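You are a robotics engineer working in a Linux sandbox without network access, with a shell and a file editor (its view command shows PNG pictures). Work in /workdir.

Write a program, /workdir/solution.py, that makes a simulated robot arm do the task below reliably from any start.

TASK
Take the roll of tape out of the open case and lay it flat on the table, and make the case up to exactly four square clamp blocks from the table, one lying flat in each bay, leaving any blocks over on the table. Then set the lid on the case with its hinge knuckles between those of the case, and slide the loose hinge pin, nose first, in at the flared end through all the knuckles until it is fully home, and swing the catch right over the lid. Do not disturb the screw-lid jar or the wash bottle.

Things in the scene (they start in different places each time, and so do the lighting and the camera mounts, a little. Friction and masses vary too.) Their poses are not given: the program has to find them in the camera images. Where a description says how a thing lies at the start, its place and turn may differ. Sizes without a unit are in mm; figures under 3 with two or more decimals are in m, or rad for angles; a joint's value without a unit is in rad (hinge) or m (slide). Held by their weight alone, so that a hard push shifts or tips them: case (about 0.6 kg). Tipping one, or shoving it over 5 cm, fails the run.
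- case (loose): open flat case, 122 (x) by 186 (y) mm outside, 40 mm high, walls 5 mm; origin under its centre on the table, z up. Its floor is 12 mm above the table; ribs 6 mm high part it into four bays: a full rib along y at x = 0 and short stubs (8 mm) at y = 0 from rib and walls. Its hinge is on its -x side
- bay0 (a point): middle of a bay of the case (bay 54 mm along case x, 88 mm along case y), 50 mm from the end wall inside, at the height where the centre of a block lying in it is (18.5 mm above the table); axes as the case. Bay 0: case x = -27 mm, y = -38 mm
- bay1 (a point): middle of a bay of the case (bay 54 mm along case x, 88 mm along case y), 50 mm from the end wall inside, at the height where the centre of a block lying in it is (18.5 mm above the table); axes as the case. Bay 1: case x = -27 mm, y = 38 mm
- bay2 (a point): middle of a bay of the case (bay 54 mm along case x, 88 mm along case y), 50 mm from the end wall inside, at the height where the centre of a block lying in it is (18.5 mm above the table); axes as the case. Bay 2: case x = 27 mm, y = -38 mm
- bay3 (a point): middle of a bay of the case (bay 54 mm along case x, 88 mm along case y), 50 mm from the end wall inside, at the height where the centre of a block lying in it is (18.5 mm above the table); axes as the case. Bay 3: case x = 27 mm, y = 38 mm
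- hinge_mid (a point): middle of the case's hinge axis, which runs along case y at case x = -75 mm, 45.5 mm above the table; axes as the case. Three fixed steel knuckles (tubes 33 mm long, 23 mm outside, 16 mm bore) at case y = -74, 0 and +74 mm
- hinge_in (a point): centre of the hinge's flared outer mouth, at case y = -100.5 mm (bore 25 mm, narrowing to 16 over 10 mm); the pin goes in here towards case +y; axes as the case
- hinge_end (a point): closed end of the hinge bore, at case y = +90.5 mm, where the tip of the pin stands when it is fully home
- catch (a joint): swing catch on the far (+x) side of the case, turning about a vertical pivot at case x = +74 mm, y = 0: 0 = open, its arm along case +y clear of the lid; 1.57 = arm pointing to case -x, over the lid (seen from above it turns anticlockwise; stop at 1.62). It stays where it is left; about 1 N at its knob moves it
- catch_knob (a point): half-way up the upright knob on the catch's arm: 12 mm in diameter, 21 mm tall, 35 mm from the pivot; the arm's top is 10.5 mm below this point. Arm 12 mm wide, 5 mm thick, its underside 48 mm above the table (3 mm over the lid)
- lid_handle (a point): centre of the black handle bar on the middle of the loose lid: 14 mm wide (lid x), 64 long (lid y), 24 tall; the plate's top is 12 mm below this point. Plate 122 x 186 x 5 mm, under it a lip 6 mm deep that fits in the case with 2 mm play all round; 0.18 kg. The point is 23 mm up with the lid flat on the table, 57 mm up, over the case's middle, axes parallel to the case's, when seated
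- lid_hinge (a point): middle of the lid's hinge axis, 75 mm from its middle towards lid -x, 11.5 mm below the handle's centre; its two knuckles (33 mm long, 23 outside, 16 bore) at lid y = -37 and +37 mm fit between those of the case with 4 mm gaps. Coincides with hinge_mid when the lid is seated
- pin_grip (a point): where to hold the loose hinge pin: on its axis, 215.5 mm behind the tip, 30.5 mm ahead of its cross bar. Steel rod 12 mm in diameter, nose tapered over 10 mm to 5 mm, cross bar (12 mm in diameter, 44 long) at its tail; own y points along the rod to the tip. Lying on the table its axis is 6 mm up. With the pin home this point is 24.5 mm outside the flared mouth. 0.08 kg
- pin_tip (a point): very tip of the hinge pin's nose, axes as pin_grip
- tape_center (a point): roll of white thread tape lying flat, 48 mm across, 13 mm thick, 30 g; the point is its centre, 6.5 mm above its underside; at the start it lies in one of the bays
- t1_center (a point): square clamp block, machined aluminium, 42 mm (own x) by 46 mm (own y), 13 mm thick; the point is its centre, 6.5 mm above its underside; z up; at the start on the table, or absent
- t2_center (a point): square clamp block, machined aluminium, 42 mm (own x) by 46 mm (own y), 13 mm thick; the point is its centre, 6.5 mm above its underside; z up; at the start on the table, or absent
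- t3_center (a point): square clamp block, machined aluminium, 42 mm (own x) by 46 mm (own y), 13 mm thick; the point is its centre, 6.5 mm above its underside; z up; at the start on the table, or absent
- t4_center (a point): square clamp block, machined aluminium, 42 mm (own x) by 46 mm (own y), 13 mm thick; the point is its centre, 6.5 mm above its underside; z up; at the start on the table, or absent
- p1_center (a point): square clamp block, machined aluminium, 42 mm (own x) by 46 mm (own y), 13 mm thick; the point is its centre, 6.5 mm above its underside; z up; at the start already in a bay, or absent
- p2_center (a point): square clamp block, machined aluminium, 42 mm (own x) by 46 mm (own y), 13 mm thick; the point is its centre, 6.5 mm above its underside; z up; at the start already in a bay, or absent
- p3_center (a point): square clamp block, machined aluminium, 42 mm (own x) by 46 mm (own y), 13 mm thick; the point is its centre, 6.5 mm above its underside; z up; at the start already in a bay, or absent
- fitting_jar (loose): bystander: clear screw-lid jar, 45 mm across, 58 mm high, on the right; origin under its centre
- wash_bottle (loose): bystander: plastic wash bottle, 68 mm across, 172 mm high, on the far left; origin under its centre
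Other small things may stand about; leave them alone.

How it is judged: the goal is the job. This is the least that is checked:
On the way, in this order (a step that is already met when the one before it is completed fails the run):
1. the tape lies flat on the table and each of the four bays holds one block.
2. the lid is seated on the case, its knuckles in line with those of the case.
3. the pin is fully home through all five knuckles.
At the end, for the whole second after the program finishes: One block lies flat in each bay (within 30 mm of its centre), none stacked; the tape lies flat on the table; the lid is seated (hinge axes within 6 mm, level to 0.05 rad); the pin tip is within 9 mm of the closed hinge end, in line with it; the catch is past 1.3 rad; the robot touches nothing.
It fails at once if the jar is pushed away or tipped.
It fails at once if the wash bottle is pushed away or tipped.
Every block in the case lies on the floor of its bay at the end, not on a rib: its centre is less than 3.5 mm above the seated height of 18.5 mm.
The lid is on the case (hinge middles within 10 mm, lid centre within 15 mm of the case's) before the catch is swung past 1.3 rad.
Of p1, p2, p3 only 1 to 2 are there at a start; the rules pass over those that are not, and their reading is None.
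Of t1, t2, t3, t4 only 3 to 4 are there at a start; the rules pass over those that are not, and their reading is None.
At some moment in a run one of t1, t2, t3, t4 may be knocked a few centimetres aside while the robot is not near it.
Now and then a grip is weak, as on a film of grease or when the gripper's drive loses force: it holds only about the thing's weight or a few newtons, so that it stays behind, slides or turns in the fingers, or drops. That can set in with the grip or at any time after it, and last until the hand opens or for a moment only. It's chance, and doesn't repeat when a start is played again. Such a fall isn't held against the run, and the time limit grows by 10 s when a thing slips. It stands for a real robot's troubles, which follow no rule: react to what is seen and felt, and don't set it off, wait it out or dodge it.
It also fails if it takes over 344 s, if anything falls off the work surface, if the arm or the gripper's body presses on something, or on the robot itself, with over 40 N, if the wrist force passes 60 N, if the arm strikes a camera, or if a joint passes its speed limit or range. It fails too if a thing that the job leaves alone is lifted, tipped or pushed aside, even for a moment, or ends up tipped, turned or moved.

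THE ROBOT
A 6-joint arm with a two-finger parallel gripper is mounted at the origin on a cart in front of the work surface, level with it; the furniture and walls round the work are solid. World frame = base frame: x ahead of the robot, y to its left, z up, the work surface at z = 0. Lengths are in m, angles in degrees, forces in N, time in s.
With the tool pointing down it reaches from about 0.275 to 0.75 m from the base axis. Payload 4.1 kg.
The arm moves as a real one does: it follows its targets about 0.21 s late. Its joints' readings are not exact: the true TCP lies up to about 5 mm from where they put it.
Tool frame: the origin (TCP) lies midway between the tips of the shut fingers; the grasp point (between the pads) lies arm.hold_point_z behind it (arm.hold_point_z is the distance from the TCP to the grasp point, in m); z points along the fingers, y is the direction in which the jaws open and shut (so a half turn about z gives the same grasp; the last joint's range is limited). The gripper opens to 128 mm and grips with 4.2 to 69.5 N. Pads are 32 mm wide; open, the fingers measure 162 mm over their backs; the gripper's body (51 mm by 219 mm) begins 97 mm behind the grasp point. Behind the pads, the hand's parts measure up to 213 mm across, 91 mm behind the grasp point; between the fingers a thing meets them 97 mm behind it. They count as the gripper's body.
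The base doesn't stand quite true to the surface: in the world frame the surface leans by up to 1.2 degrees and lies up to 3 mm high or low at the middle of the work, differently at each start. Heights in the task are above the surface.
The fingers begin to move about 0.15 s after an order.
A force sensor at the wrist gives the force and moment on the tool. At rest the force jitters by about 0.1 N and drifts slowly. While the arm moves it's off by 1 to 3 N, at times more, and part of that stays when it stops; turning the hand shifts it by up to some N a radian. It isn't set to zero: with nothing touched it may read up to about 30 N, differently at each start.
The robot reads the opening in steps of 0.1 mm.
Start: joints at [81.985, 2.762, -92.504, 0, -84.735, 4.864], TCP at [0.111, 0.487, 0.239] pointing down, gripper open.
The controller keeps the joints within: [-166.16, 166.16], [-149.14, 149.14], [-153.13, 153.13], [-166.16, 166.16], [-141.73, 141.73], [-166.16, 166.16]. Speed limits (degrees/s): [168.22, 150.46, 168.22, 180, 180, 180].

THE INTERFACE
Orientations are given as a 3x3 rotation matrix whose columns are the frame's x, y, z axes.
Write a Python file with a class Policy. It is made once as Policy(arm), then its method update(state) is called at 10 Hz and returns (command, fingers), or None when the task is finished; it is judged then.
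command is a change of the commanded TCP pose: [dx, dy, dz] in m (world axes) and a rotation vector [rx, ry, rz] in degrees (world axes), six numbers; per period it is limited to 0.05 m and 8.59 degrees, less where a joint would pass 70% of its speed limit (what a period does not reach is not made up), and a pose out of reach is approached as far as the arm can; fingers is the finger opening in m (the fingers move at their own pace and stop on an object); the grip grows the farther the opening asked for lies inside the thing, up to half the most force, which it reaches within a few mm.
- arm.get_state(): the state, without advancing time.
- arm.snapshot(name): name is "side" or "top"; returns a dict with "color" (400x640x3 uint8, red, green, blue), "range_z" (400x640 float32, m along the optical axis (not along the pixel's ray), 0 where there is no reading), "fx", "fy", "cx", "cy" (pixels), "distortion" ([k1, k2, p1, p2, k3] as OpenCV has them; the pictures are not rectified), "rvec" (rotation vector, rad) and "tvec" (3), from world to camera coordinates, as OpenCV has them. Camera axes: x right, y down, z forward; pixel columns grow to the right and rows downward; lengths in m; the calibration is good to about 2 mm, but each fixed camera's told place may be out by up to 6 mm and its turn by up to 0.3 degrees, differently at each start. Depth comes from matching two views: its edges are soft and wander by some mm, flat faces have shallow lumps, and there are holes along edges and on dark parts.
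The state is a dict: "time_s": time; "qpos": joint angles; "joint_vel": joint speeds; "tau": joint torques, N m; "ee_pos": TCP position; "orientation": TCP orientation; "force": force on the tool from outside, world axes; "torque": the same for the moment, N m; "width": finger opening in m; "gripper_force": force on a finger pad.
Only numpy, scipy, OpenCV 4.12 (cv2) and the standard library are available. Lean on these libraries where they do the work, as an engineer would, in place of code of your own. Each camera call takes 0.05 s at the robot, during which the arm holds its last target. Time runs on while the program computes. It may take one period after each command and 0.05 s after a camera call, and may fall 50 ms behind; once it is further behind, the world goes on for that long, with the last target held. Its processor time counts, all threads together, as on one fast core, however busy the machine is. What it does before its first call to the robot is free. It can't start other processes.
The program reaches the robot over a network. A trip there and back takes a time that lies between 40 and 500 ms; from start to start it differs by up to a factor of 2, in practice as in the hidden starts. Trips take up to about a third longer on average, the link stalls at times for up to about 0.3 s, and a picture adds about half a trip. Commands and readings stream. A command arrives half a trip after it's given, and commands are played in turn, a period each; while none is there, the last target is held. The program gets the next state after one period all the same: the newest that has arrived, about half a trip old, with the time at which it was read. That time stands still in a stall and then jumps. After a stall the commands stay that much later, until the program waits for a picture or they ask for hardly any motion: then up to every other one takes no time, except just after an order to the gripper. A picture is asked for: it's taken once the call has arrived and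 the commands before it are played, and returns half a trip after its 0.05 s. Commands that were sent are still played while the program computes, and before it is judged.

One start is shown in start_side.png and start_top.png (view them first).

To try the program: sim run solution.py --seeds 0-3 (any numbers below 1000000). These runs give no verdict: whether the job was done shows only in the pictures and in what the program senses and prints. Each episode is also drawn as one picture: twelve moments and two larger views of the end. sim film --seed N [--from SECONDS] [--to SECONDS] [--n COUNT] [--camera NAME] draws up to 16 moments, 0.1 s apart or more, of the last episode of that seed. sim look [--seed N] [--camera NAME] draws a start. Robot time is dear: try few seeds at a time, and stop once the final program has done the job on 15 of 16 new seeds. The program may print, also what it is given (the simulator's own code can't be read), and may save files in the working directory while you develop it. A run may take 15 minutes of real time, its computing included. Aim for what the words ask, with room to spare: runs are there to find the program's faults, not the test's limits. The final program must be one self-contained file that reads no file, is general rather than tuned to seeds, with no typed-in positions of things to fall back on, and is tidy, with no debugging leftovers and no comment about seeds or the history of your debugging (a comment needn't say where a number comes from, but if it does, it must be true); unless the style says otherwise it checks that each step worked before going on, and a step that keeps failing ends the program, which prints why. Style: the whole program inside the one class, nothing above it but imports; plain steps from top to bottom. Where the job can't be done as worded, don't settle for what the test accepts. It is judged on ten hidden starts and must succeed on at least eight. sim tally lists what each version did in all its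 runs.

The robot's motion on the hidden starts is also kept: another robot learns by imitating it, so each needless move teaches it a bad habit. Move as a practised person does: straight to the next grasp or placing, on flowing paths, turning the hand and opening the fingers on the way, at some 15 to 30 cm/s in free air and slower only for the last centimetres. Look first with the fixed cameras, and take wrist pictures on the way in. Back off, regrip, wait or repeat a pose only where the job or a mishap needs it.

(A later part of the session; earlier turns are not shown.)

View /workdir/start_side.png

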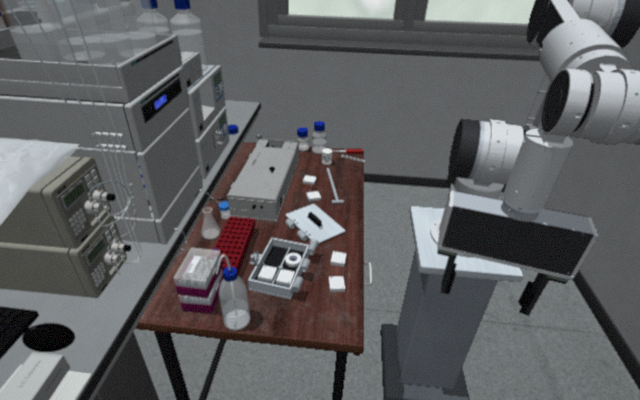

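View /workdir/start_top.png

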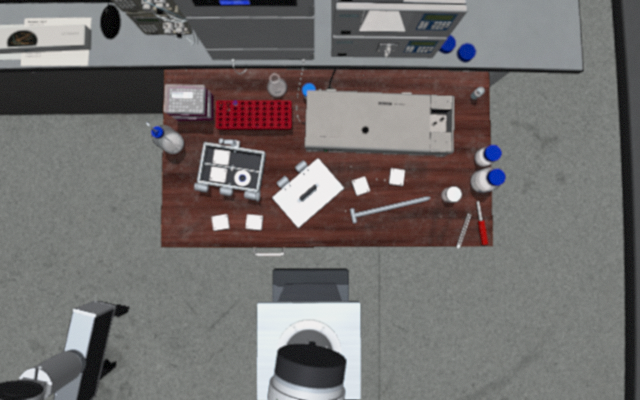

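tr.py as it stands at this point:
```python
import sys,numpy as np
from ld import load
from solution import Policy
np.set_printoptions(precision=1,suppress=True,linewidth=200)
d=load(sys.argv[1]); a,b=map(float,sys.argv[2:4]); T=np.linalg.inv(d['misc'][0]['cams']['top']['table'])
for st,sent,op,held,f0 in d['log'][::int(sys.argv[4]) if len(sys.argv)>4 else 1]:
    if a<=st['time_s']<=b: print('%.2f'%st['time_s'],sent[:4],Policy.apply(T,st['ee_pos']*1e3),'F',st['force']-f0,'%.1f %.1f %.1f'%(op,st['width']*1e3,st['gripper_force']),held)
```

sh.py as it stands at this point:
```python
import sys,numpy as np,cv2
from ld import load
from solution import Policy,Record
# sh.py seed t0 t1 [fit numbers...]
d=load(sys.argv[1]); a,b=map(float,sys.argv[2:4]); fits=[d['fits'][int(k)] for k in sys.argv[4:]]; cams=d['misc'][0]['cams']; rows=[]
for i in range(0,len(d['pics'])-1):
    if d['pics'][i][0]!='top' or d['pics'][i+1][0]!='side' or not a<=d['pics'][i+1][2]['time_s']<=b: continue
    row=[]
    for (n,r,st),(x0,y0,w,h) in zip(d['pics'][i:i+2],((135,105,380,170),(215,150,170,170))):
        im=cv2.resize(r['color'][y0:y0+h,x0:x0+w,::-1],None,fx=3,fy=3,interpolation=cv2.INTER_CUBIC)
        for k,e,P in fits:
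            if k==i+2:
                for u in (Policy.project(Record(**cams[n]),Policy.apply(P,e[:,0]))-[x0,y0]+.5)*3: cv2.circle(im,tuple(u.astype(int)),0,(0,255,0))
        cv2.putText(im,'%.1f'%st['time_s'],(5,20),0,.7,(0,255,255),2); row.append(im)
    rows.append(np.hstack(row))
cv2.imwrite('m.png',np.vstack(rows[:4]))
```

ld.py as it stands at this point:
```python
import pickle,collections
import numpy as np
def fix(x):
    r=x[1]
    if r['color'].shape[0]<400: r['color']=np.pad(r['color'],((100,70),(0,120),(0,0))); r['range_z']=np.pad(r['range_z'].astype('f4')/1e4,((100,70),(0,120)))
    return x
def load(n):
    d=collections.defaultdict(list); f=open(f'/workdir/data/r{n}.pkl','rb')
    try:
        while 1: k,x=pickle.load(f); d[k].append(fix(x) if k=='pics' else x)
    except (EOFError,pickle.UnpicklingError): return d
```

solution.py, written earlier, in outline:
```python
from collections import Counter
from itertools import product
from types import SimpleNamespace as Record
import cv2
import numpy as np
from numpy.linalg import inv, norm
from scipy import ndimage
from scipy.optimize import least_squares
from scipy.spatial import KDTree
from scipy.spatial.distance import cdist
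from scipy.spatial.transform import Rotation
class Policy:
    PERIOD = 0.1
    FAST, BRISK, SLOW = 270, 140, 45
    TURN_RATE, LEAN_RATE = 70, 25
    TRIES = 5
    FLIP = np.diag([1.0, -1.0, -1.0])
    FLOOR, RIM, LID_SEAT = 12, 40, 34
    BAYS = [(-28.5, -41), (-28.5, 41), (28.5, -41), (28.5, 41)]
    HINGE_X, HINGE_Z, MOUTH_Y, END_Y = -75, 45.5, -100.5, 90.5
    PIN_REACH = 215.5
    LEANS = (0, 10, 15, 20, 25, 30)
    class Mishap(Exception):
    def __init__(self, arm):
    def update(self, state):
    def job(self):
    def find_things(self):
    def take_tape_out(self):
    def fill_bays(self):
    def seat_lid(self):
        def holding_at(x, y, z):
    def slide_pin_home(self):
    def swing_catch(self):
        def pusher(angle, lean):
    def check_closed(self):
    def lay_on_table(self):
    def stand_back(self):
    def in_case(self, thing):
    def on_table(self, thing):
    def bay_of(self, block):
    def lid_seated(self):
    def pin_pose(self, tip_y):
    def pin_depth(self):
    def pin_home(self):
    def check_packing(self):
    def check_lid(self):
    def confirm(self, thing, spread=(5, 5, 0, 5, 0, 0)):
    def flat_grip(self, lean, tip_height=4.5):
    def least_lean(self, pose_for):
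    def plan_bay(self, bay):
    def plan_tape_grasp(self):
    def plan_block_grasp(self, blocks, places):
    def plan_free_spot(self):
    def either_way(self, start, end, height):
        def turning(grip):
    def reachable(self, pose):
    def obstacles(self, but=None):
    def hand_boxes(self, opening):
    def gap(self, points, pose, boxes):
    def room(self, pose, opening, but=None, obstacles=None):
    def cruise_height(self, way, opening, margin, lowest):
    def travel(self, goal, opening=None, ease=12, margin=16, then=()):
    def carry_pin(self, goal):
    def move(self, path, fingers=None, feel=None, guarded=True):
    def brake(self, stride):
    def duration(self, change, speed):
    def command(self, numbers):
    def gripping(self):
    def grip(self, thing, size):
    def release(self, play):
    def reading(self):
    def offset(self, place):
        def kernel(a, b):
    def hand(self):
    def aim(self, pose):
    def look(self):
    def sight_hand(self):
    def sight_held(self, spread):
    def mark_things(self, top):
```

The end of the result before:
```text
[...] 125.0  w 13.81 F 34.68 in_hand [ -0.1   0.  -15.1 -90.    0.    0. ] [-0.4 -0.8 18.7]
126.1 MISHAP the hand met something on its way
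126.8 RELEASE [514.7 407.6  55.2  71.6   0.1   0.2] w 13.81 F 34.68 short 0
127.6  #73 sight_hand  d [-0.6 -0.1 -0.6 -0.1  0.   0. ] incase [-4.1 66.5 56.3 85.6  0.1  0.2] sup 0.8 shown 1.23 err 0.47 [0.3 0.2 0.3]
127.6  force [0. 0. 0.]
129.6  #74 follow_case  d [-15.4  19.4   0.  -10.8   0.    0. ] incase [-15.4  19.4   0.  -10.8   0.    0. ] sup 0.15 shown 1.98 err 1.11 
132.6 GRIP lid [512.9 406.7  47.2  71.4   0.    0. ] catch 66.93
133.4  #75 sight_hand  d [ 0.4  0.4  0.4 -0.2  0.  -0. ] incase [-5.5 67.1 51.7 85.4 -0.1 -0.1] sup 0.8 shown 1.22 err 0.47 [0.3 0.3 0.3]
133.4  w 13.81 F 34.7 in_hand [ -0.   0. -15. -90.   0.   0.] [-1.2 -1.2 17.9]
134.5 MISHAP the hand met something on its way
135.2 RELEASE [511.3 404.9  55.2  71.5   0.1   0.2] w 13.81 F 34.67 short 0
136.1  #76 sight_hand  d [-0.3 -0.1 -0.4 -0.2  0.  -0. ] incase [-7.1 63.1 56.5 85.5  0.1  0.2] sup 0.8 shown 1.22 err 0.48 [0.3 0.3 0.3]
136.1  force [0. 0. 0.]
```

```bash
cd /workdir; python3 tr.py 3 49.5 61 2; python3 tr.py 4 59.5 72 2; python3 sh.py 4 35 48 28 32 36 27; cp m.png m2.png; python3 sh.py 4 59 75 42 43 44 46
```

View /workdir/m2.png

View /workdir/m.png

```text
49.82 [ 485.7 -126.9   34.5   91.8] [ 485.8 -127.1   34.5] F [ 0.1 -0.  -0. ] 6.0 10.9 34.7 pin
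50.02 [ 485.5 -124.2   34.6   91.7] [ 485.9 -126.9   34.5] F [ 0.1 -0.1 -0. ] 6.0 10.9 34.7 pin
50.22 [ 485.2 -118.1   34.7   91.7] [ 485.8 -126.8   34.4] F [-0.  -0.1 -0.2] 6.0 10.9 34.7 pin
50.41 [ 484.9 -110.3   34.7   91.7] [ 485.5 -125.6   34.1] F [ 0.1 -0.2 -0.1] 6.0 10.9 34.7 pin
50.61 [ 484.6 -102.3   34.7   91.7] [ 485.3 -121.4   34.5] F [-0.1  0.1 -0.2] 6.0 10.9 34.7 pin
50.81 [484.4 -94.3  34.6  91.7] [ 485.2 -114.5   34.8] F [-0.2  0.5 -0.3] 6.0 10.9 34.7 pin
51.02 [484.1 -85.5  34.6  91.7] [ 484.9 -106.4   34.7] F [-0.   0.4 -0.1] 6.0 10.9 34.7 pin
51.19 [483.7 -74.7  34.6  91.7] [484.7 -99.5  34.7] F [-0.5 -0.3 -0.5] 6.0 10.9 34.7 pin
51.41 [483.4 -62.8  34.6  91.7] [484.4 -90.6  34.7] F [ 0.1  0.2 -0. ] 6.0 10.9 34.7 pin
51.61 [483.  -50.8  34.5  91.7] [484.1 -81.   34.6] F [-0.4  0.1 -0.7] 6.0 10.9 34.7 pin
51.81 [482.6 -38.8  34.5  91.7] [483.7 -69.6  34.6] F [ 0.3 -0.2 -0. ] 6.0 10.9 34.7 pin
52.02 [482.3 -26.8  34.5  91.7] [483.4 -57.2  34.6] F [-0.5  0.1  0.1] 6.0 10.9 34.7 pin
52.21 [481.9 -14.8  34.5  91.7] [483.  -45.8  34.6] F [-0.3 -0.2 -0.4] 6.0 10.9 34.7 pin
52.42 [481.5  -2.8  34.4  91.7] [482.6 -33.3  34.5] F [-0.8  0.5 -0.3] 6.0 10.9 34.7 pin
52.61 [481.2   9.2  34.4  91.7] [482.3 -21.8  34.5] F [-0.2  0.7 -0.5] 6.0 10.9 34.7 pin
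52.82 [480.8  21.2  34.4  91.7] [481.9  -9.3  34.5] F [-0.   0.4 -0.2] 6.0 10.9 34.7 pin
52.99 [480.4  33.2  34.4  91.7] [481.6   1.2  34.5] F [ 0.2  0.3 -0.4] 6.0 10.9 34.7 pin
53.19 [480.   45.2  34.3  91.7] [481.2  13.2  34.4] F [-0.1 -0.1 -0.3] 6.0 10.9 34.7 pin
53.42 [479.7  57.2  34.3  91.7] [480.7  26.6  34.4] F [-0.4 -0.4 -0.5] 6.0 10.9 34.7 pin
53.62 [479.3  69.   34.3  91.7] [480.2  38.2  34.5] F [ 0.  -0.3  0.3] 6.0 10.9 34.7 pin
53.82 [479.   78.7  34.3  91.7] [480.2  50.2  34.4] F [ 0.  -0.3 -0.3] 6.0 10.9 34.7 pin
54.02 [478.8  84.4  34.3  91.7] [479.9  62.2  34.3] F [-0.8 -0.4 -0.3] 6.0 10.9 34.7 pin
54.22 [478.8  86.7  34.3  91.7] [479.5  73.2  34.3] F [-0.6  0.4  0.2] 6.0 10.9 34.7 pin
54.41 [478.8  86.9  34.3  91.7] [479.2  80.9  34.3] F [-0.2  0.4  0.6] 6.0 10.9 34.7 pin
54.62 [478.8  86.9  34.3  91.7] [479.   85.4  34.3] F [0.2 0.1 1.4] 6.0 10.9 34.7 pin
54.81 [478.8  86.9  34.3  91.7] [478.9  86.4  34.3] F [-0.1 -2.   1.5] 6.0 10.9 34.7 pin
54.99 [478.8  86.9  34.3  91.7] [478.9  86.8  34.3] F [ 0.  -2.   0.8] 6.0 10.9 34.7 pin
55.20 [478.8  87.4  34.4  91.7] [478.9  86.9  34.3] F [ 0.4 -1.9 -0. ] 22.9 10.9 34.7 
56.17 [478.8  87.4  41.   91.7] [478.7  87.4  34.3] F [ 0.1 -0.1 -0. ] 22.9 22.9 0.0 
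56.37 [479.6  88.4  61.8  91.5] [478.8  87.4  34.3] F [ 0.  -0.1 -0.1] 22.9 22.9 0.0 
56.58 [492.1 101.8  80.1  87.7] [478.1  87.2  35.9] F [ 0.1  0.7 -0.4] 2.0 22.9 0.0 
56.77 [523.5 135.3  84.1  78.3] [478.2  87.3  48.8] F [ 0.5 -0.2 -1.2] 2.0 22.9 0.0 
56.95 [560.4 174.6  83.9  67.3] [484.3  92.2  70. ] F [-0.3 -0.2  0.1] 2.0 22.6 0.0 
57.17 [597.3 214.   83.7  56.2] [507.1 115.3  86.1] F [-1.  -0.2 -0. ] 2.0 2.6 0.0 
57.36 [629.9 248.7  80.4  46.4] [538.4 149.2  87.4] F [-0.1  0.4 -0.7] 2.0 2.0 0.0 
57.57 [644.1 263.9  68.1  42.2] [575.9 189.8  86.5] F [ 0.5  0.5 -1.1] 2.0 2.0 0.0 
57.76 [643.9 265.1  57.1  41.8] [610.6 226.8  85.7] F [0.1 0.5 0.4] 2.0 2.0 0.0 
57.97 [637.  264.6  53.7  41.8] [638.1 256.2  77.1] F [ 1.5  1.2 -0.1] 2.0 2.0 0.0 
58.17 [627.  261.7  53.5  41.8] [643.9 264.3  63.1] F [ 0.5  0.9 -0.9] 2.0 2.0 0.0 
58.38 [617.9 255.9  53.5  41.8] [640.4 264.2  56.5] F [ 0.3  0.2 -0.6] 2.0 2.0 0.0 
58.58 [611.2 247.5  53.5  41.8] [632.9 263.5  54.9] F [1.9 1.9 1.9] 2.0 2.0 1.2 
58.77 [607.4 237.7  53.6  41.8] [623.1 259.5  54.6] F [1.6 2.7 1.1] 2.0 2.0 1.0 
58.98 [606.1 230.4  53.6  41.8] [614.8 252.7  53.9] F [1.  2.1 0.7] 2.0 2.0 0.8 
59.17 [606.  228.7  53.6  41.8] [609.6 243.4  53.6] F [-0.   1.7 -0.8] 2.0 2.0 0.7 
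59.37 [606.  228.7  53.7  41.8] [607.1 234.2  53.7] F [ 0.5  1.1 -0.3] 2.0 2.0 0.6 
59.58 [606.8 229.4  56.7  41.8] [606.4 229.4  53.7] F [0.3 1.3 0.1] 2.0 2.0 0.4 
59.77 [608.  230.5  72.7  41.8] [606.3 228.7  53.5] F [0.4 1.4 0.5] 2.0 2.0 0.4 
59.97 [608.3 230.8  99.2  41.8] [606.2 228.7  53.9] F [ 1.3  1.1 -1.2] 2.0 2.0 0.5 
60.17 [608.3 230.8 120.3  41.8] [606.7 228.8  62. ] F [ 0.6  0.6 -0.7] 2.0 2.0 0.0 
60.36 [608.3 230.9 126.5  41.8] [608.6 229.8  82.8] F [ 0.8 -0.2 -1.3] 2.0 2.0 0.0 
60.58 [608.  230.5 126.3  41.8] [609.6 230.8 110.4] F [-0.4  0.1  0.6] 2.0 2.0 0.0 
60.02 [383.8  22.3  40.8  81.1] [383.8  21.4  40.4] F [-0.1  0.3 -0.1] 6.0 11.3 34.7 pin
60.23 [384.   26.5  41.4  81.1] [383.8  21.6  40.4] F [-0.1  0.2  0.1] 6.0 11.3 34.7 pin
60.43 [384.8  33.3  41.6  81.2] [383.9  22.2  40.5] F [-0.4  0.1  0.2] 6.0 11.3 34.7 pin
60.62 [386.   41.1  41.6  81.2] [384.2  24.9  40.8] F [-0.1  0.1 -0.1] 6.0 11.3 34.7 pin
60.83 [387.2  49.   41.5  81.2] [384.5  30.3  41.4] F [-0.2  0.4 -0.1] 6.0 11.3 34.7 pin
61.03 [388.3  57.   41.4  81.2] [385.4  37.5  41.5] F [-0.1  0.2 -0.2] 6.0 11.3 34.7 pin
61.23 [389.7  66.3  41.3  81.2] [386.3  45.1  41.3] F [ 0.2  0.5 -0.3] 6.0 11.3 34.7 pin
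61.42 [391.4  77.5  41.1  81.2] [387.4  52.5  41.3] F [-0.4 -0.  -0.1] 6.0 11.3 34.7 pin
61.63 [393.2  89.4  41.   81.2] [389.   61.2  41.3] F [0.1 0.1 0.8] 6.0 11.3 34.7 pin
61.83 [394.9 101.3  40.9  81.2] [390.5  71.6  41.1] F [-0.2 -0.  -0. ] 6.0 11.3 34.7 pin
62.03 [396.7 113.1  40.8  81.2] [392.2  83.2  41. ] F [-0.6  0.7 -0.4] 6.0 11.3 34.7 pin
62.23 [398.5 125.   40.6  81.2] [393.9  94.6  40.8] F [-0.2 -0.4 -0.2] 6.0 11.3 34.7 pin
62.42 [400.3 136.9  40.5  81.2] [395.6 105.9  40.7] F [ 0.  -0.1  0.1] 6.0 11.3 34.7 pin
62.62 [402.  148.8  40.4  81.2] [397.5 118.3  40.6] F [-0.3  0.6  0.2] 6.0 11.3 34.7 pin
62.82 [403.8 160.6  40.2  81.2] [399.2 129.6  40.5] F [0.  0.4 0.4] 6.0 11.3 34.7 pin
63.02 [405.6 172.5  40.1  81.2] [400.9 141.5  40.3] F [-0.4 -0.1  0.3] 6.0 11.3 34.7 pin
63.23 [407.3 184.4  40.   81.2] [402.9 154.4  40.2] F [-0.3  0.5  0.1] 6.0 11.3 34.7 pin
63.43 [409.1 196.2  39.9  81.2] [404.8 166.3  40.1] F [ 0.  -0.5 -0.1] 6.0 11.3 34.7 pin
63.63 [410.9 208.1  39.7  81.2] [406.6 178.2  40. ] F [-0.1 -0.1  0.3] 6.0 11.3 34.7 pin
63.83 [412.6 219.4  39.6  81.2] [408.2 189.5  39.8] F [0.2 0.1 0.2] 6.0 11.3 34.7 pin
64.03 [413.8 227.4  39.5  81.2] [410.  201.9  39.7] F [-0.2 -0.4  0.1] 6.0 11.3 34.7 pin
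64.23 [414.4 231.6  39.5  81.2] [411.7 213.1  39.6] F [0.3 0.  0.6] 6.0 11.3 34.7 pin
64.43 [414.6 232.8  39.5  81.2] [413.3 223.1  39.5] F [ 1.6 -0.2  1. ] 6.0 11.3 34.8 pin
64.62 [414.6 232.9  39.5  81.2] [414.2 229.1  39.4] F [ 1.4 -0.3  1.7] 6.0 11.3 34.8 pin
64.82 [414.6 232.9  39.5  81.2] [414.4 232.2  39.4] F [ 0.8 -1.3  0.9] 6.0 11.3 34.8 pin
65.03 [414.6 232.9  39.5  81.2] [414.2 232.8  39.3] F [-0.  -2.3  0.9] 6.0 11.3 34.8 pin
65.22 [414.6 232.9  39.5  81.2] [414.3 233.1  39.3] F [ 0.3 -1.8  0.2] 6.0 11.3 34.8 pin
65.43 [414.7 233.9  39.7  81.2] [414.3 233.2  39.3] F [ 0.2 -2.  -0.4] 23.3 11.3 34.8 
66.37 [414.7 234.   46.2  81.2] [414.7 233.9  39.5] F [ 0.1 -0.  -0. ] 23.3 23.4 0.0 
66.57 [414.8 234.3  67.7  81.2] [414.7 233.9  39.5] F [-0.1 -0.  -0. ] 23.3 23.4 0.0 
66.77 [414.8 234.6  95.5  81.2] [413.9 233.4  41.3] F [-0.1  0.1 -0.8] 23.3 23.4 0.0 
66.97 [414.9 234.9 123.5  81.2] [413.9 233.5  55.8] F [ 0.  -0.6 -0.9] 23.3 23.4 0.0 
67.17 [417.7 237.3 149.7  80.5] [415.2 234.7  82.1] F [-0.3 -0.7  0.1] 23.3 23.4 0.0 
67.36 [439.6 253.2 163.6  75. ] [415.3 234.7 108.3] F [ 0.4  0.  -0.3] 2.0 23.4 0.0 
67.55 [480.5 282.8 165.2  64.8] [415.9 235.4 134.1] F [-0.4 -0.1 -0.1] 2.0 23.4 0.0 
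67.76 [524.3 314.4 165.   53.7] [425.6 243.1 156.6] F [-0.9 -0.5  0.2] 2.0 22.6 0.0 
67.97 [567.9 345.9 164.7  42.8] [456.2 265.1 166.3] F [-0.4  0.1 -0.3] 2.0 2.6 0.0 
68.17 [603.5 371.6 159.3  33.8] [497.4 294.4 165.8] F [-1.1 -0.2 -0.3] 2.0 2.0 0.0 
68.36 [616.  380.5 139.3  30.7] [539.  324.  165.1] F [-0.5 -0.5  0.4] 2.0 2.0 0.0 
68.56 [616.5 380.7 111.6  30.5] [580.8 354.  163.5] F [-0.3  0.8  1.1] 2.0 2.0 0.0 
68.76 [616.4 380.6  85.6  30.5] [608.2 374.4 151.7] F [1.1 1.4 0.5] 2.0 2.0 0.0 
68.97 [616.  380.6  69.1  30.5] [615.6 379.7 127.8] F [-0.   0.3  0.2] 2.0 2.0 0.0 
69.17 [611.8 381.8  63.   30.5] [615.7 379.5 102. ] F [-0.2 -0.1 -0.2] 2.0 2.0 0.0 
69.37 [602.3 383.3  62.   30.5] [615.8 379.6  78.7] F [-0.   0.4 -0.4] 2.0 2.0 0.0 
69.57 [591.7 382.   61.9  30.5] [614.2 380.3  66.5] F [-0.   0.2 -0.2] 2.0 2.0 0.0 
69.75 [581.9 377.5  61.9  30.5] [608.5 381.9  62.4] F [0.5 0.2 0.3] 2.0 2.0 0.0 
69.97 [574.  370.2  61.9  30.5] [598.2 382.9  62.6] F [ 1.4  1.4 -1. ] 2.0 2.0 0.9 
70.16 [568.9 361.2  62.   30.5] [588.2 380.3  62.5] F [ 1.   2.1 -0.1] 2.0 2.0 0.9 
70.37 [566.7 355.1  62.   30.5] [578.8 374.5  62.3] F [0.7 1.8 1. ] 2.0 2.0 1.0 
70.57 [566.4 354.   62.   30.5] [571.6 366.5  62.1] F [-0.1  2.5  0.2] 2.0 2.0 0.7 
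70.77 [566.4 354.   62.   30.5] [568.  357.8  62. ] F [0.3 1.5 1. ] 2.0 2.0 0.6 
70.97 [567.2 354.4  65.2  30.5] [566.8 354.1  62. ] F [0.6 1.4 0.5] 2.0 2.0 0.4 
71.15 [568.3 355.2  81.5  30.5] [566.6 353.6  61.7] F [0.4 0.7 0.9] 2.0 2.0 0.5 
71.27 [568.6 355.6 108.   30.5] [566.5 353.6  61.8] F [0.4 0.5 0.4] 2.0 2.0 0.4 
71.57 [568.7 355.7 129.3  30.5] [566.6 353.5  70.1] F [ 0.1  0.4 -0.4] 2.0 2.0 0.0 
71.77 [568.7 355.8 135.7  30.5] [568.5 354.9  92.5] F [-1.   0.3  0.6] 2.0 2.0 0.0 
71.96 [568.1 355.2 135.5  30.5] [569.5 355.8 117.5] F [-0.   0.1  0.6] 2.0 2.0 0.0
```

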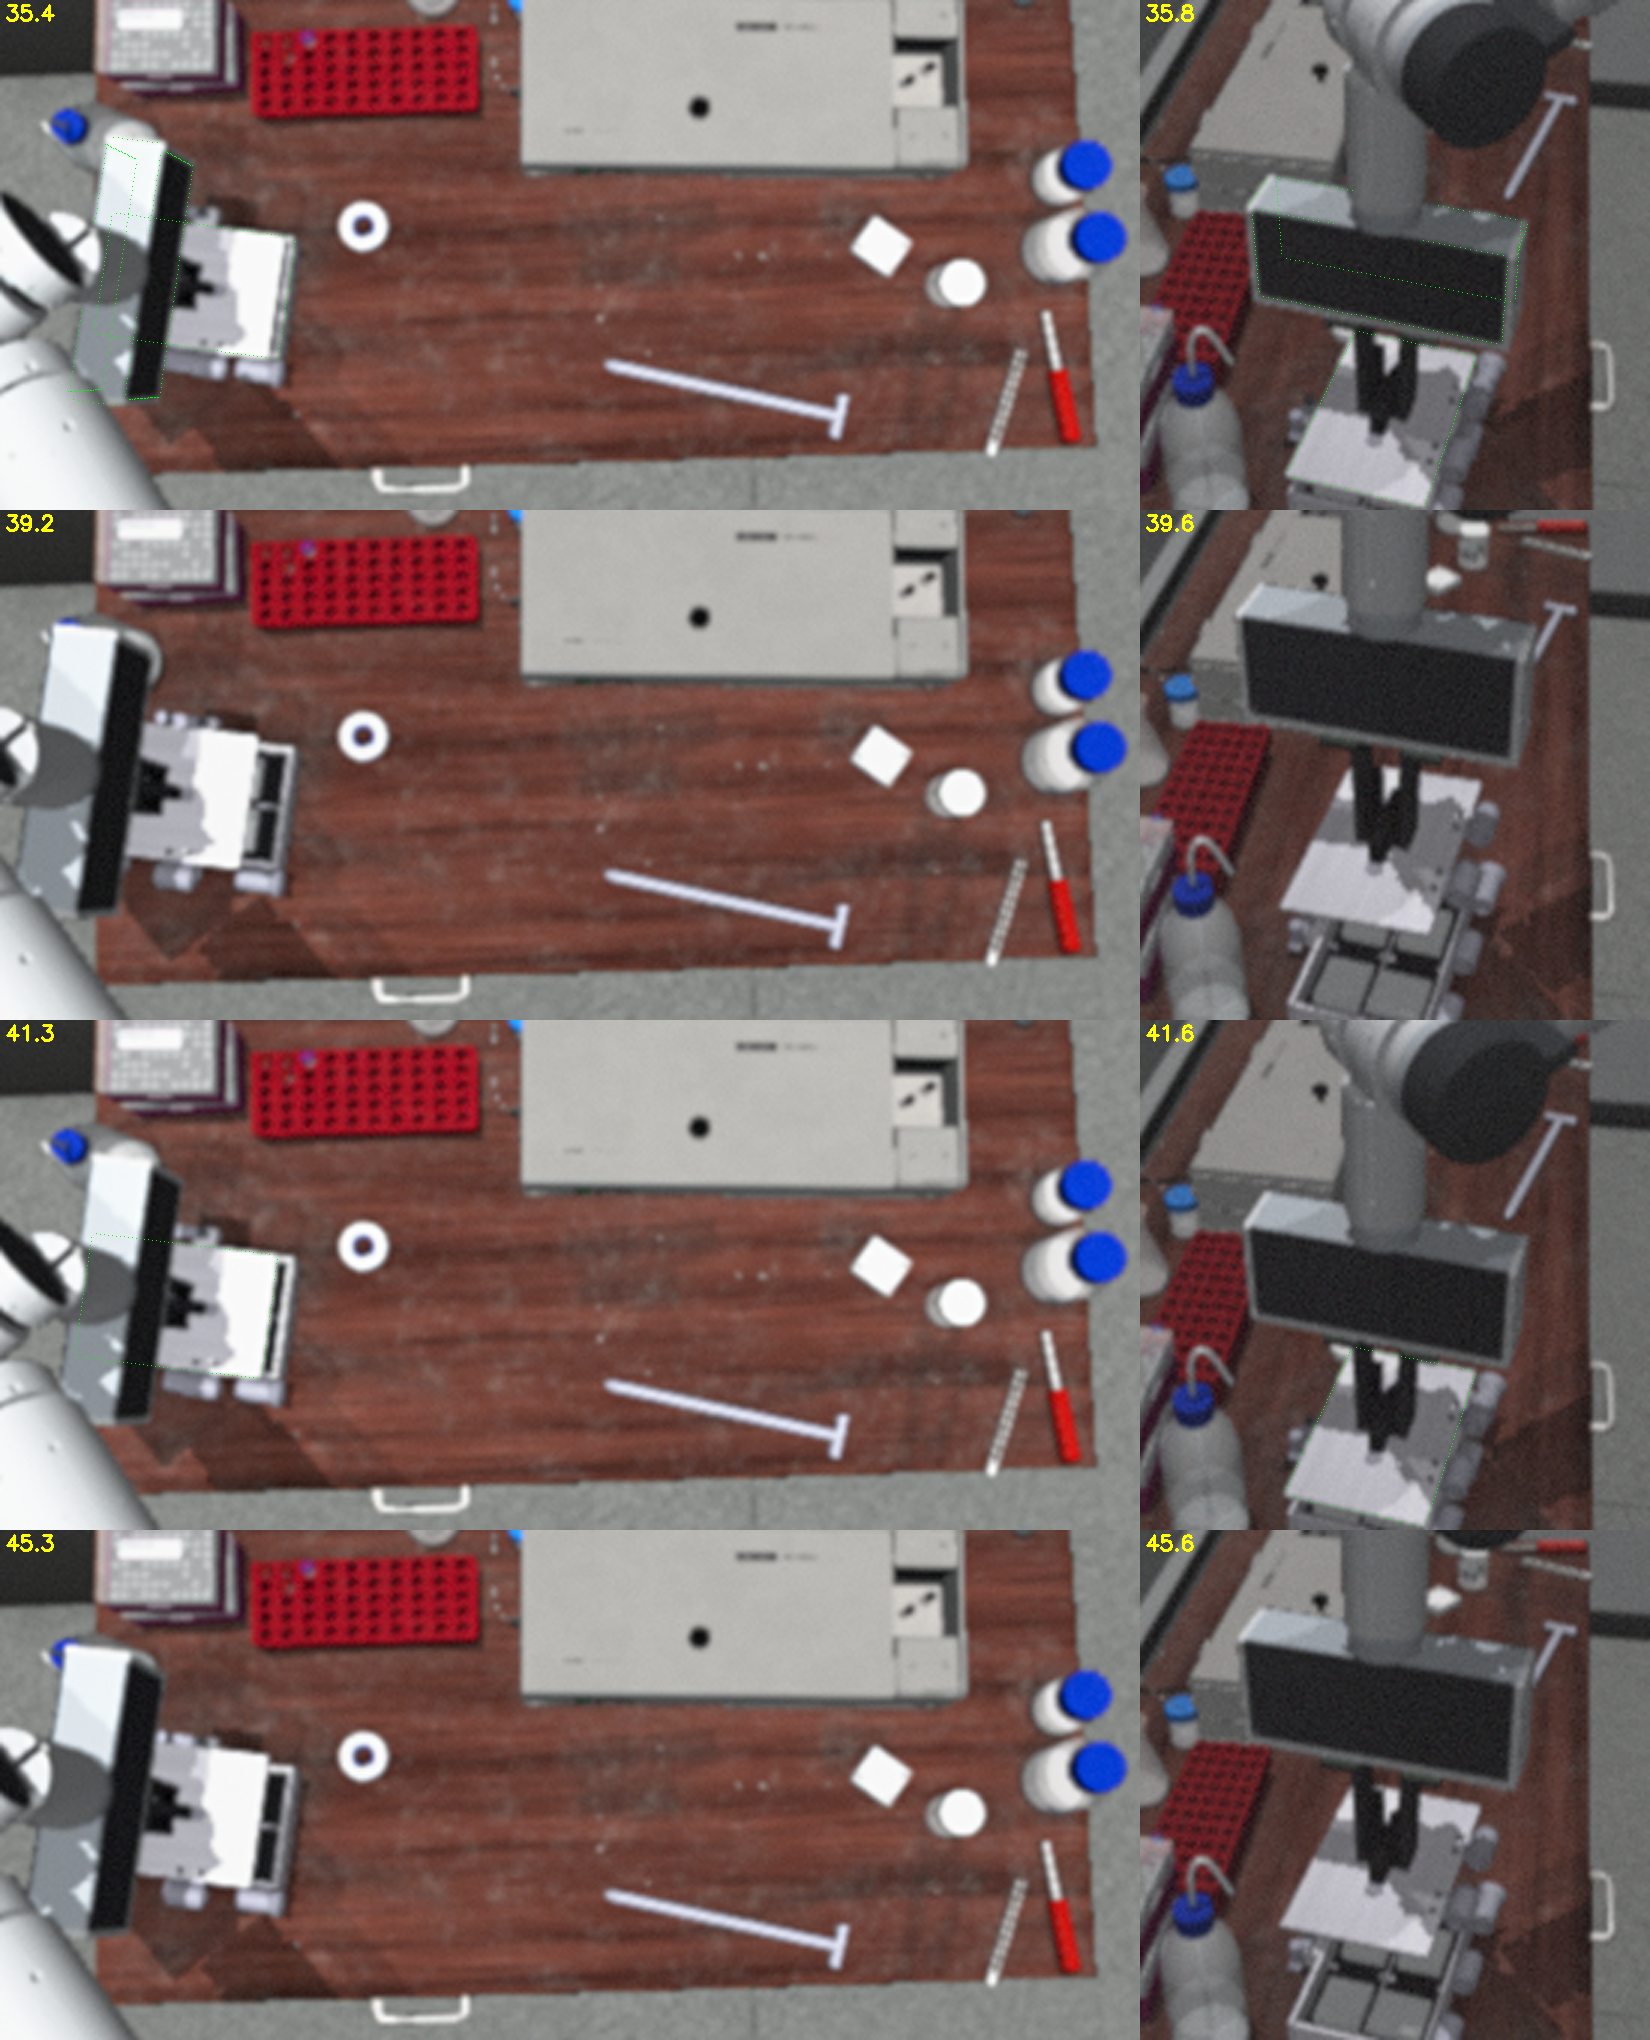

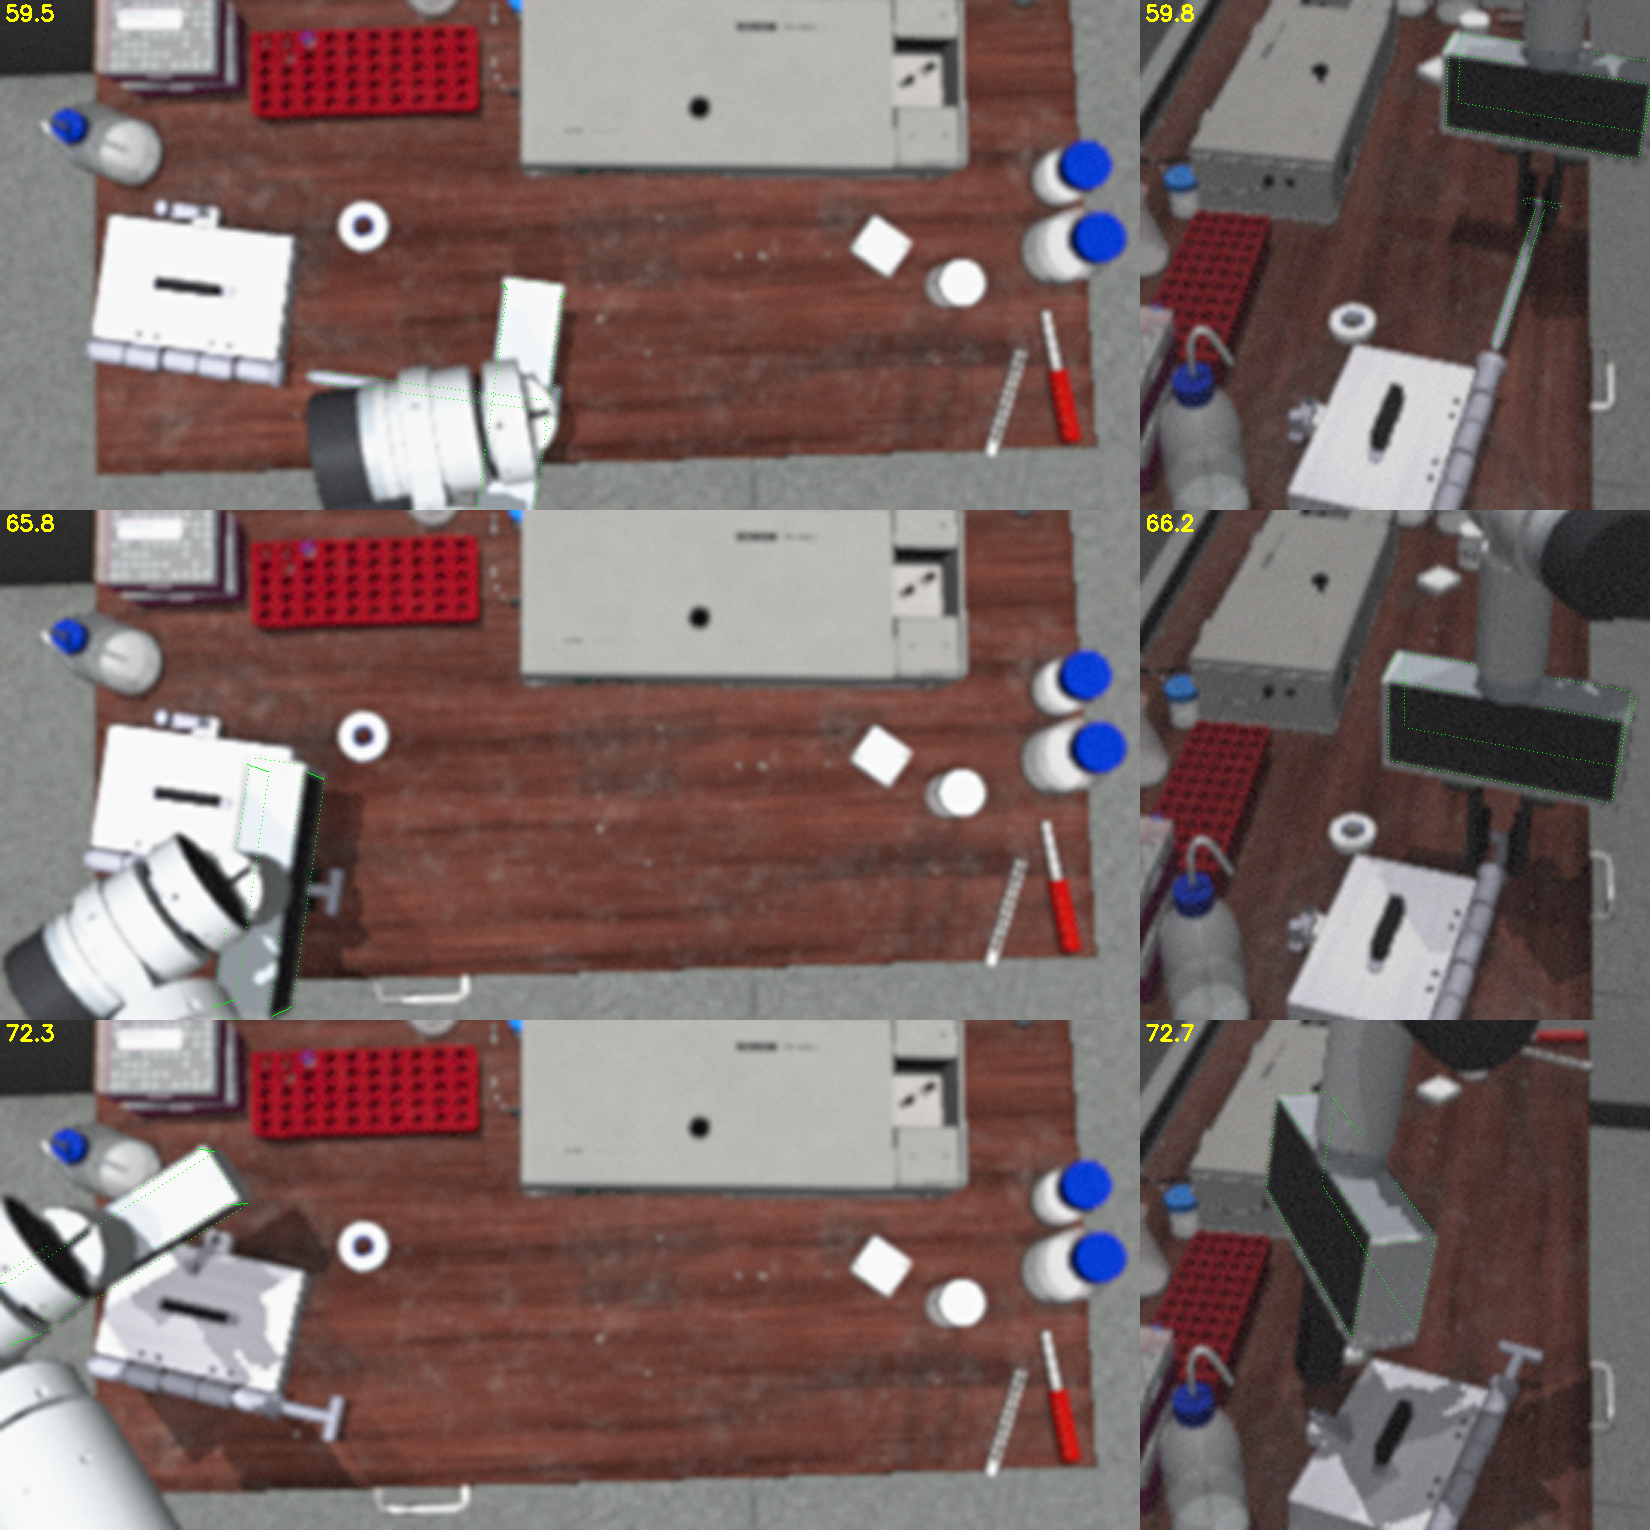

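```bash
cd /workdir; cp data/r3.pkl data/r9003.pkl; cp data/r4.pkl data/r9004.pkl; python3 tr.py 3 45.5 48; cat > off.py <<'E'
import numpy as np,cv2
from numpy.linalg import inv
np.set_printoptions(precision=1,suppress=True,linewidth=220)
from solution import Policy
from ld import load
class A:
    def __init__(s,d): s.d=d; s.i=0
    def snapshot(s,n):
        k=s.d['pics'][s.i+(n=='side')]; assert k[0]==n; return k[1]
    def get_state(s): return s.d['pics'][s.i+1][2]
def start(n):
    d=load(n); p=Policy(A(d)); p.state=d['log'][0][0]; p.find_things(); return p,d
def at(p,t):
    P=p.arm.d['pics']; p.arm.i=min((i for i in range(len(P)-1) if P[i][0]=='top' and P[i+1][0]=='side'),key=lambda i:abs(P[i+1][2]['time_s']-t))
    p.pictures=p.picture('top'),p.picture('side'); p.state=p.arm.get_state()
E
python3 - <<'E'
from off import *
for n,cases in ((9003,((0,None),(49.7,41),(61.3,47),(64,47))),(9004,((0,None),(59.8,43),(72.7,49),(75,49)))):
    p,d=start(n)
    for t,k in cases:
        at(p,t); P=p.pin.pose if k is None else d['fits'][k][2]
        for pic in p.pictures:
            ys=np.arange(-30,215,10); pts=p.apply(P,[(x,y,0) for y in ys for x in (-6,-3,0,3,6)])
            u=p.project(pic.camera,pts).round().astype(int); z=p.cloud(pic)[u[:,1],u[:,0],2].reshape(-1,5); z[z>90]=-1
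            print(n,t,z.max(1).round().astype(int))
E
```

```text
45.51 [ 444.7 -346.1   -5.    94.7] [ 444.4 -346.5    9. ] F [0.1 0.6 0.2] 36.0 36.0 0.0 
45.60 [ 444.7 -346.1   -5.1   94.7] [ 444.1 -346.4    5. ] F [-0.2 -0.   0.2] 36.0 36.0 0.0 
45.71 [ 444.7 -346.1   -5.1   94.7] [ 443.9 -346.3    0.6] F [ 0.2 -0.3  0.3] 36.0 36.0 0.0 
45.79 [ 444.7 -346.1   -5.1   94.7] [ 443.9 -346.2   -1.9] F [ 0.8 -0.1 -0.1] 6.0 36.0 0.0 
45.90 [ 444.8 -346.2   -4.9   94.7] [ 444.1 -346.1   -4. ] F [-0.3  0.2 -2.1] 6.0 36.0 0.0 
46.77 [ 444.8 -346.2   -4.9   94.7] [ 444.8 -346.2   -5.1] F [ 0.3  0.1 -0.1] 6.0 11.6 5.1 
46.87 [ 444.8 -346.2   -4.9   94.7] [ 444.7 -346.2   -5.1] F [ 0.4  0.1 -0.5] 6.0 11.6 5.1 
46.97 [ 444.8 -346.2   -4.9   94.7] [ 444.7 -346.2   -5.2] F [ 0.3 -0.1 -0.5] 6.0 11.6 5.1 
47.06 [ 444.8 -346.2   -4.9   94.7] [ 444.7 -346.1   -5.2] F [ 0.2  0.  -0.5] 6.0 11.6 5.1 
47.16 [ 444.8 -346.2   -4.8   94.7] [ 444.7 -346.1   -5.2] F [0.4 0.4 1.9] 6.0 11.0 35.5 pin
47.26 [ 444.9 -346.2   -3.1   94.7] [ 444.7 -346.1   -5.2] F [-0.3  0.6  2.4] 6.0 10.9 34.8 pin
47.37 [ 444.9 -346.2    1.8   94.7] [ 444.7 -346.1   -5.2] F [-0.3  0.6  2.4] 6.0 10.9 34.8 pin
47.46 [ 445.  -345.6   10.6   94.7] [ 444.7 -346.1   -5.2] F [-0.3  0.6  2.3] 6.0 10.9 34.8 pin
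47.56 [ 445.8 -341.6   20.8   94.6] [ 444.7 -346.1   -5.2] F [-0.3  0.6  2.4] 6.0 10.9 34.8 pin
47.67 [ 448.  -330.9   29.    94.6] [ 444.6 -346.1   -5.2] F [ 0.4 -0.5 -0.9] 6.0 10.9 34.8 pin
47.75 [ 451.6 -312.4   33.3   94.4] [ 443.7 -345.4   -4.5] F [-0.1  0.3 -3.4] 6.0 10.9 34.7 pin
47.86 [ 456.4 -288.3   34.6   94.3] [ 442.8 -344.7   -0.3] F [-0.4  0.5 -3.6] 6.0 10.9 34.7 pin
47.97 [ 461.5 -262.    34.7   94. ] [ 444.  -343.9    8.9] F [-0.3 -0.7 -3.5] 6.0 10.9 34.7 pin
9003 0 [ 9  9 10 10  9  9 10  8  9  8 10  8  9  7  8 10 11 10 10 10  9  7  5  8  6]
9003 0 [10 10 10  8  7  5  4  6  3  3  3  0  1  2  3  7  5  8  8  8  7  8  9  6  5]
9003 49.7 [-1 -1 -1 -1 -1 -1 -1 -1 -1 -1 -1 -1 -1 -1 -1 -1 -1 -1 -1 -1 61 44 43 47 41]
9003 49.7 [69 64 58 54 46 45 40 41 41 40 40 37 39 39 39 33 39 44 49 44 42 39 41 40 32]
9003 61.3 [40 37 38 41 40 42 53 54 54 56 53 55 56 56 54 56 57 57 52 57 59 57 56 79 -1]
9003 61.3 [46 45 43 44 55 54 54 55 55 54 56 54 54 55 55 54 54 54 54 53 54 54 56 54 53]
9003 64 [44 38 39 38 41 42 48 56 54 56 49 55 57 55 51 54 59 62 54 56 56 55 53 58 56]
9003 64 [49 46 42 43 58 57 58 57 56 55 55 56 56 57 57 56 56 57 56 56 53 56 55 54 52]
9004 0 [12 11  8  6  9 11 10 11 11 10 10 10  8 10 10 11 10 11 10  8  6  6  8 13  9]
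9004 0 [ 7  7  6  7  6  7  5  7  7 10 10  9 10 13 12 14 12 14 15 13 12 11 10  9  6]
9004 59.8 [-1 -1 -1 -1 -1 -1 -1 -1 -1 -1 -1 -1 -1 -1 -1 -1 -1 -1 86 87 76 63 50 46 35]
9004 59.8 [77 72 63 55 52 48 48 49 47 48 45 48 44 49 48 49 48 45 45 45 43 45 46 43 40]
9004 72.7 [43 45 39 39 43 42 55 57 58 58 52 56 58 59 57 59 57 54 55 57 57 53 56 55 55]
9004 72.7 [48 48 46 46 57 55 55 54 53 52 52 54 53 55 54 55 54 54 55 55 54 55 55 55 55]
9004 75 [43 48 43 41 38 42 54 57 58 55 51 56 57 57 54 57 55 53 54 53 54 55 56 57 50]
9004 75 [50 47 46 42 55 55 55 55 55 53 55 57 55 54 54 55 54 53 57 57 55 54 54 56 54]
```

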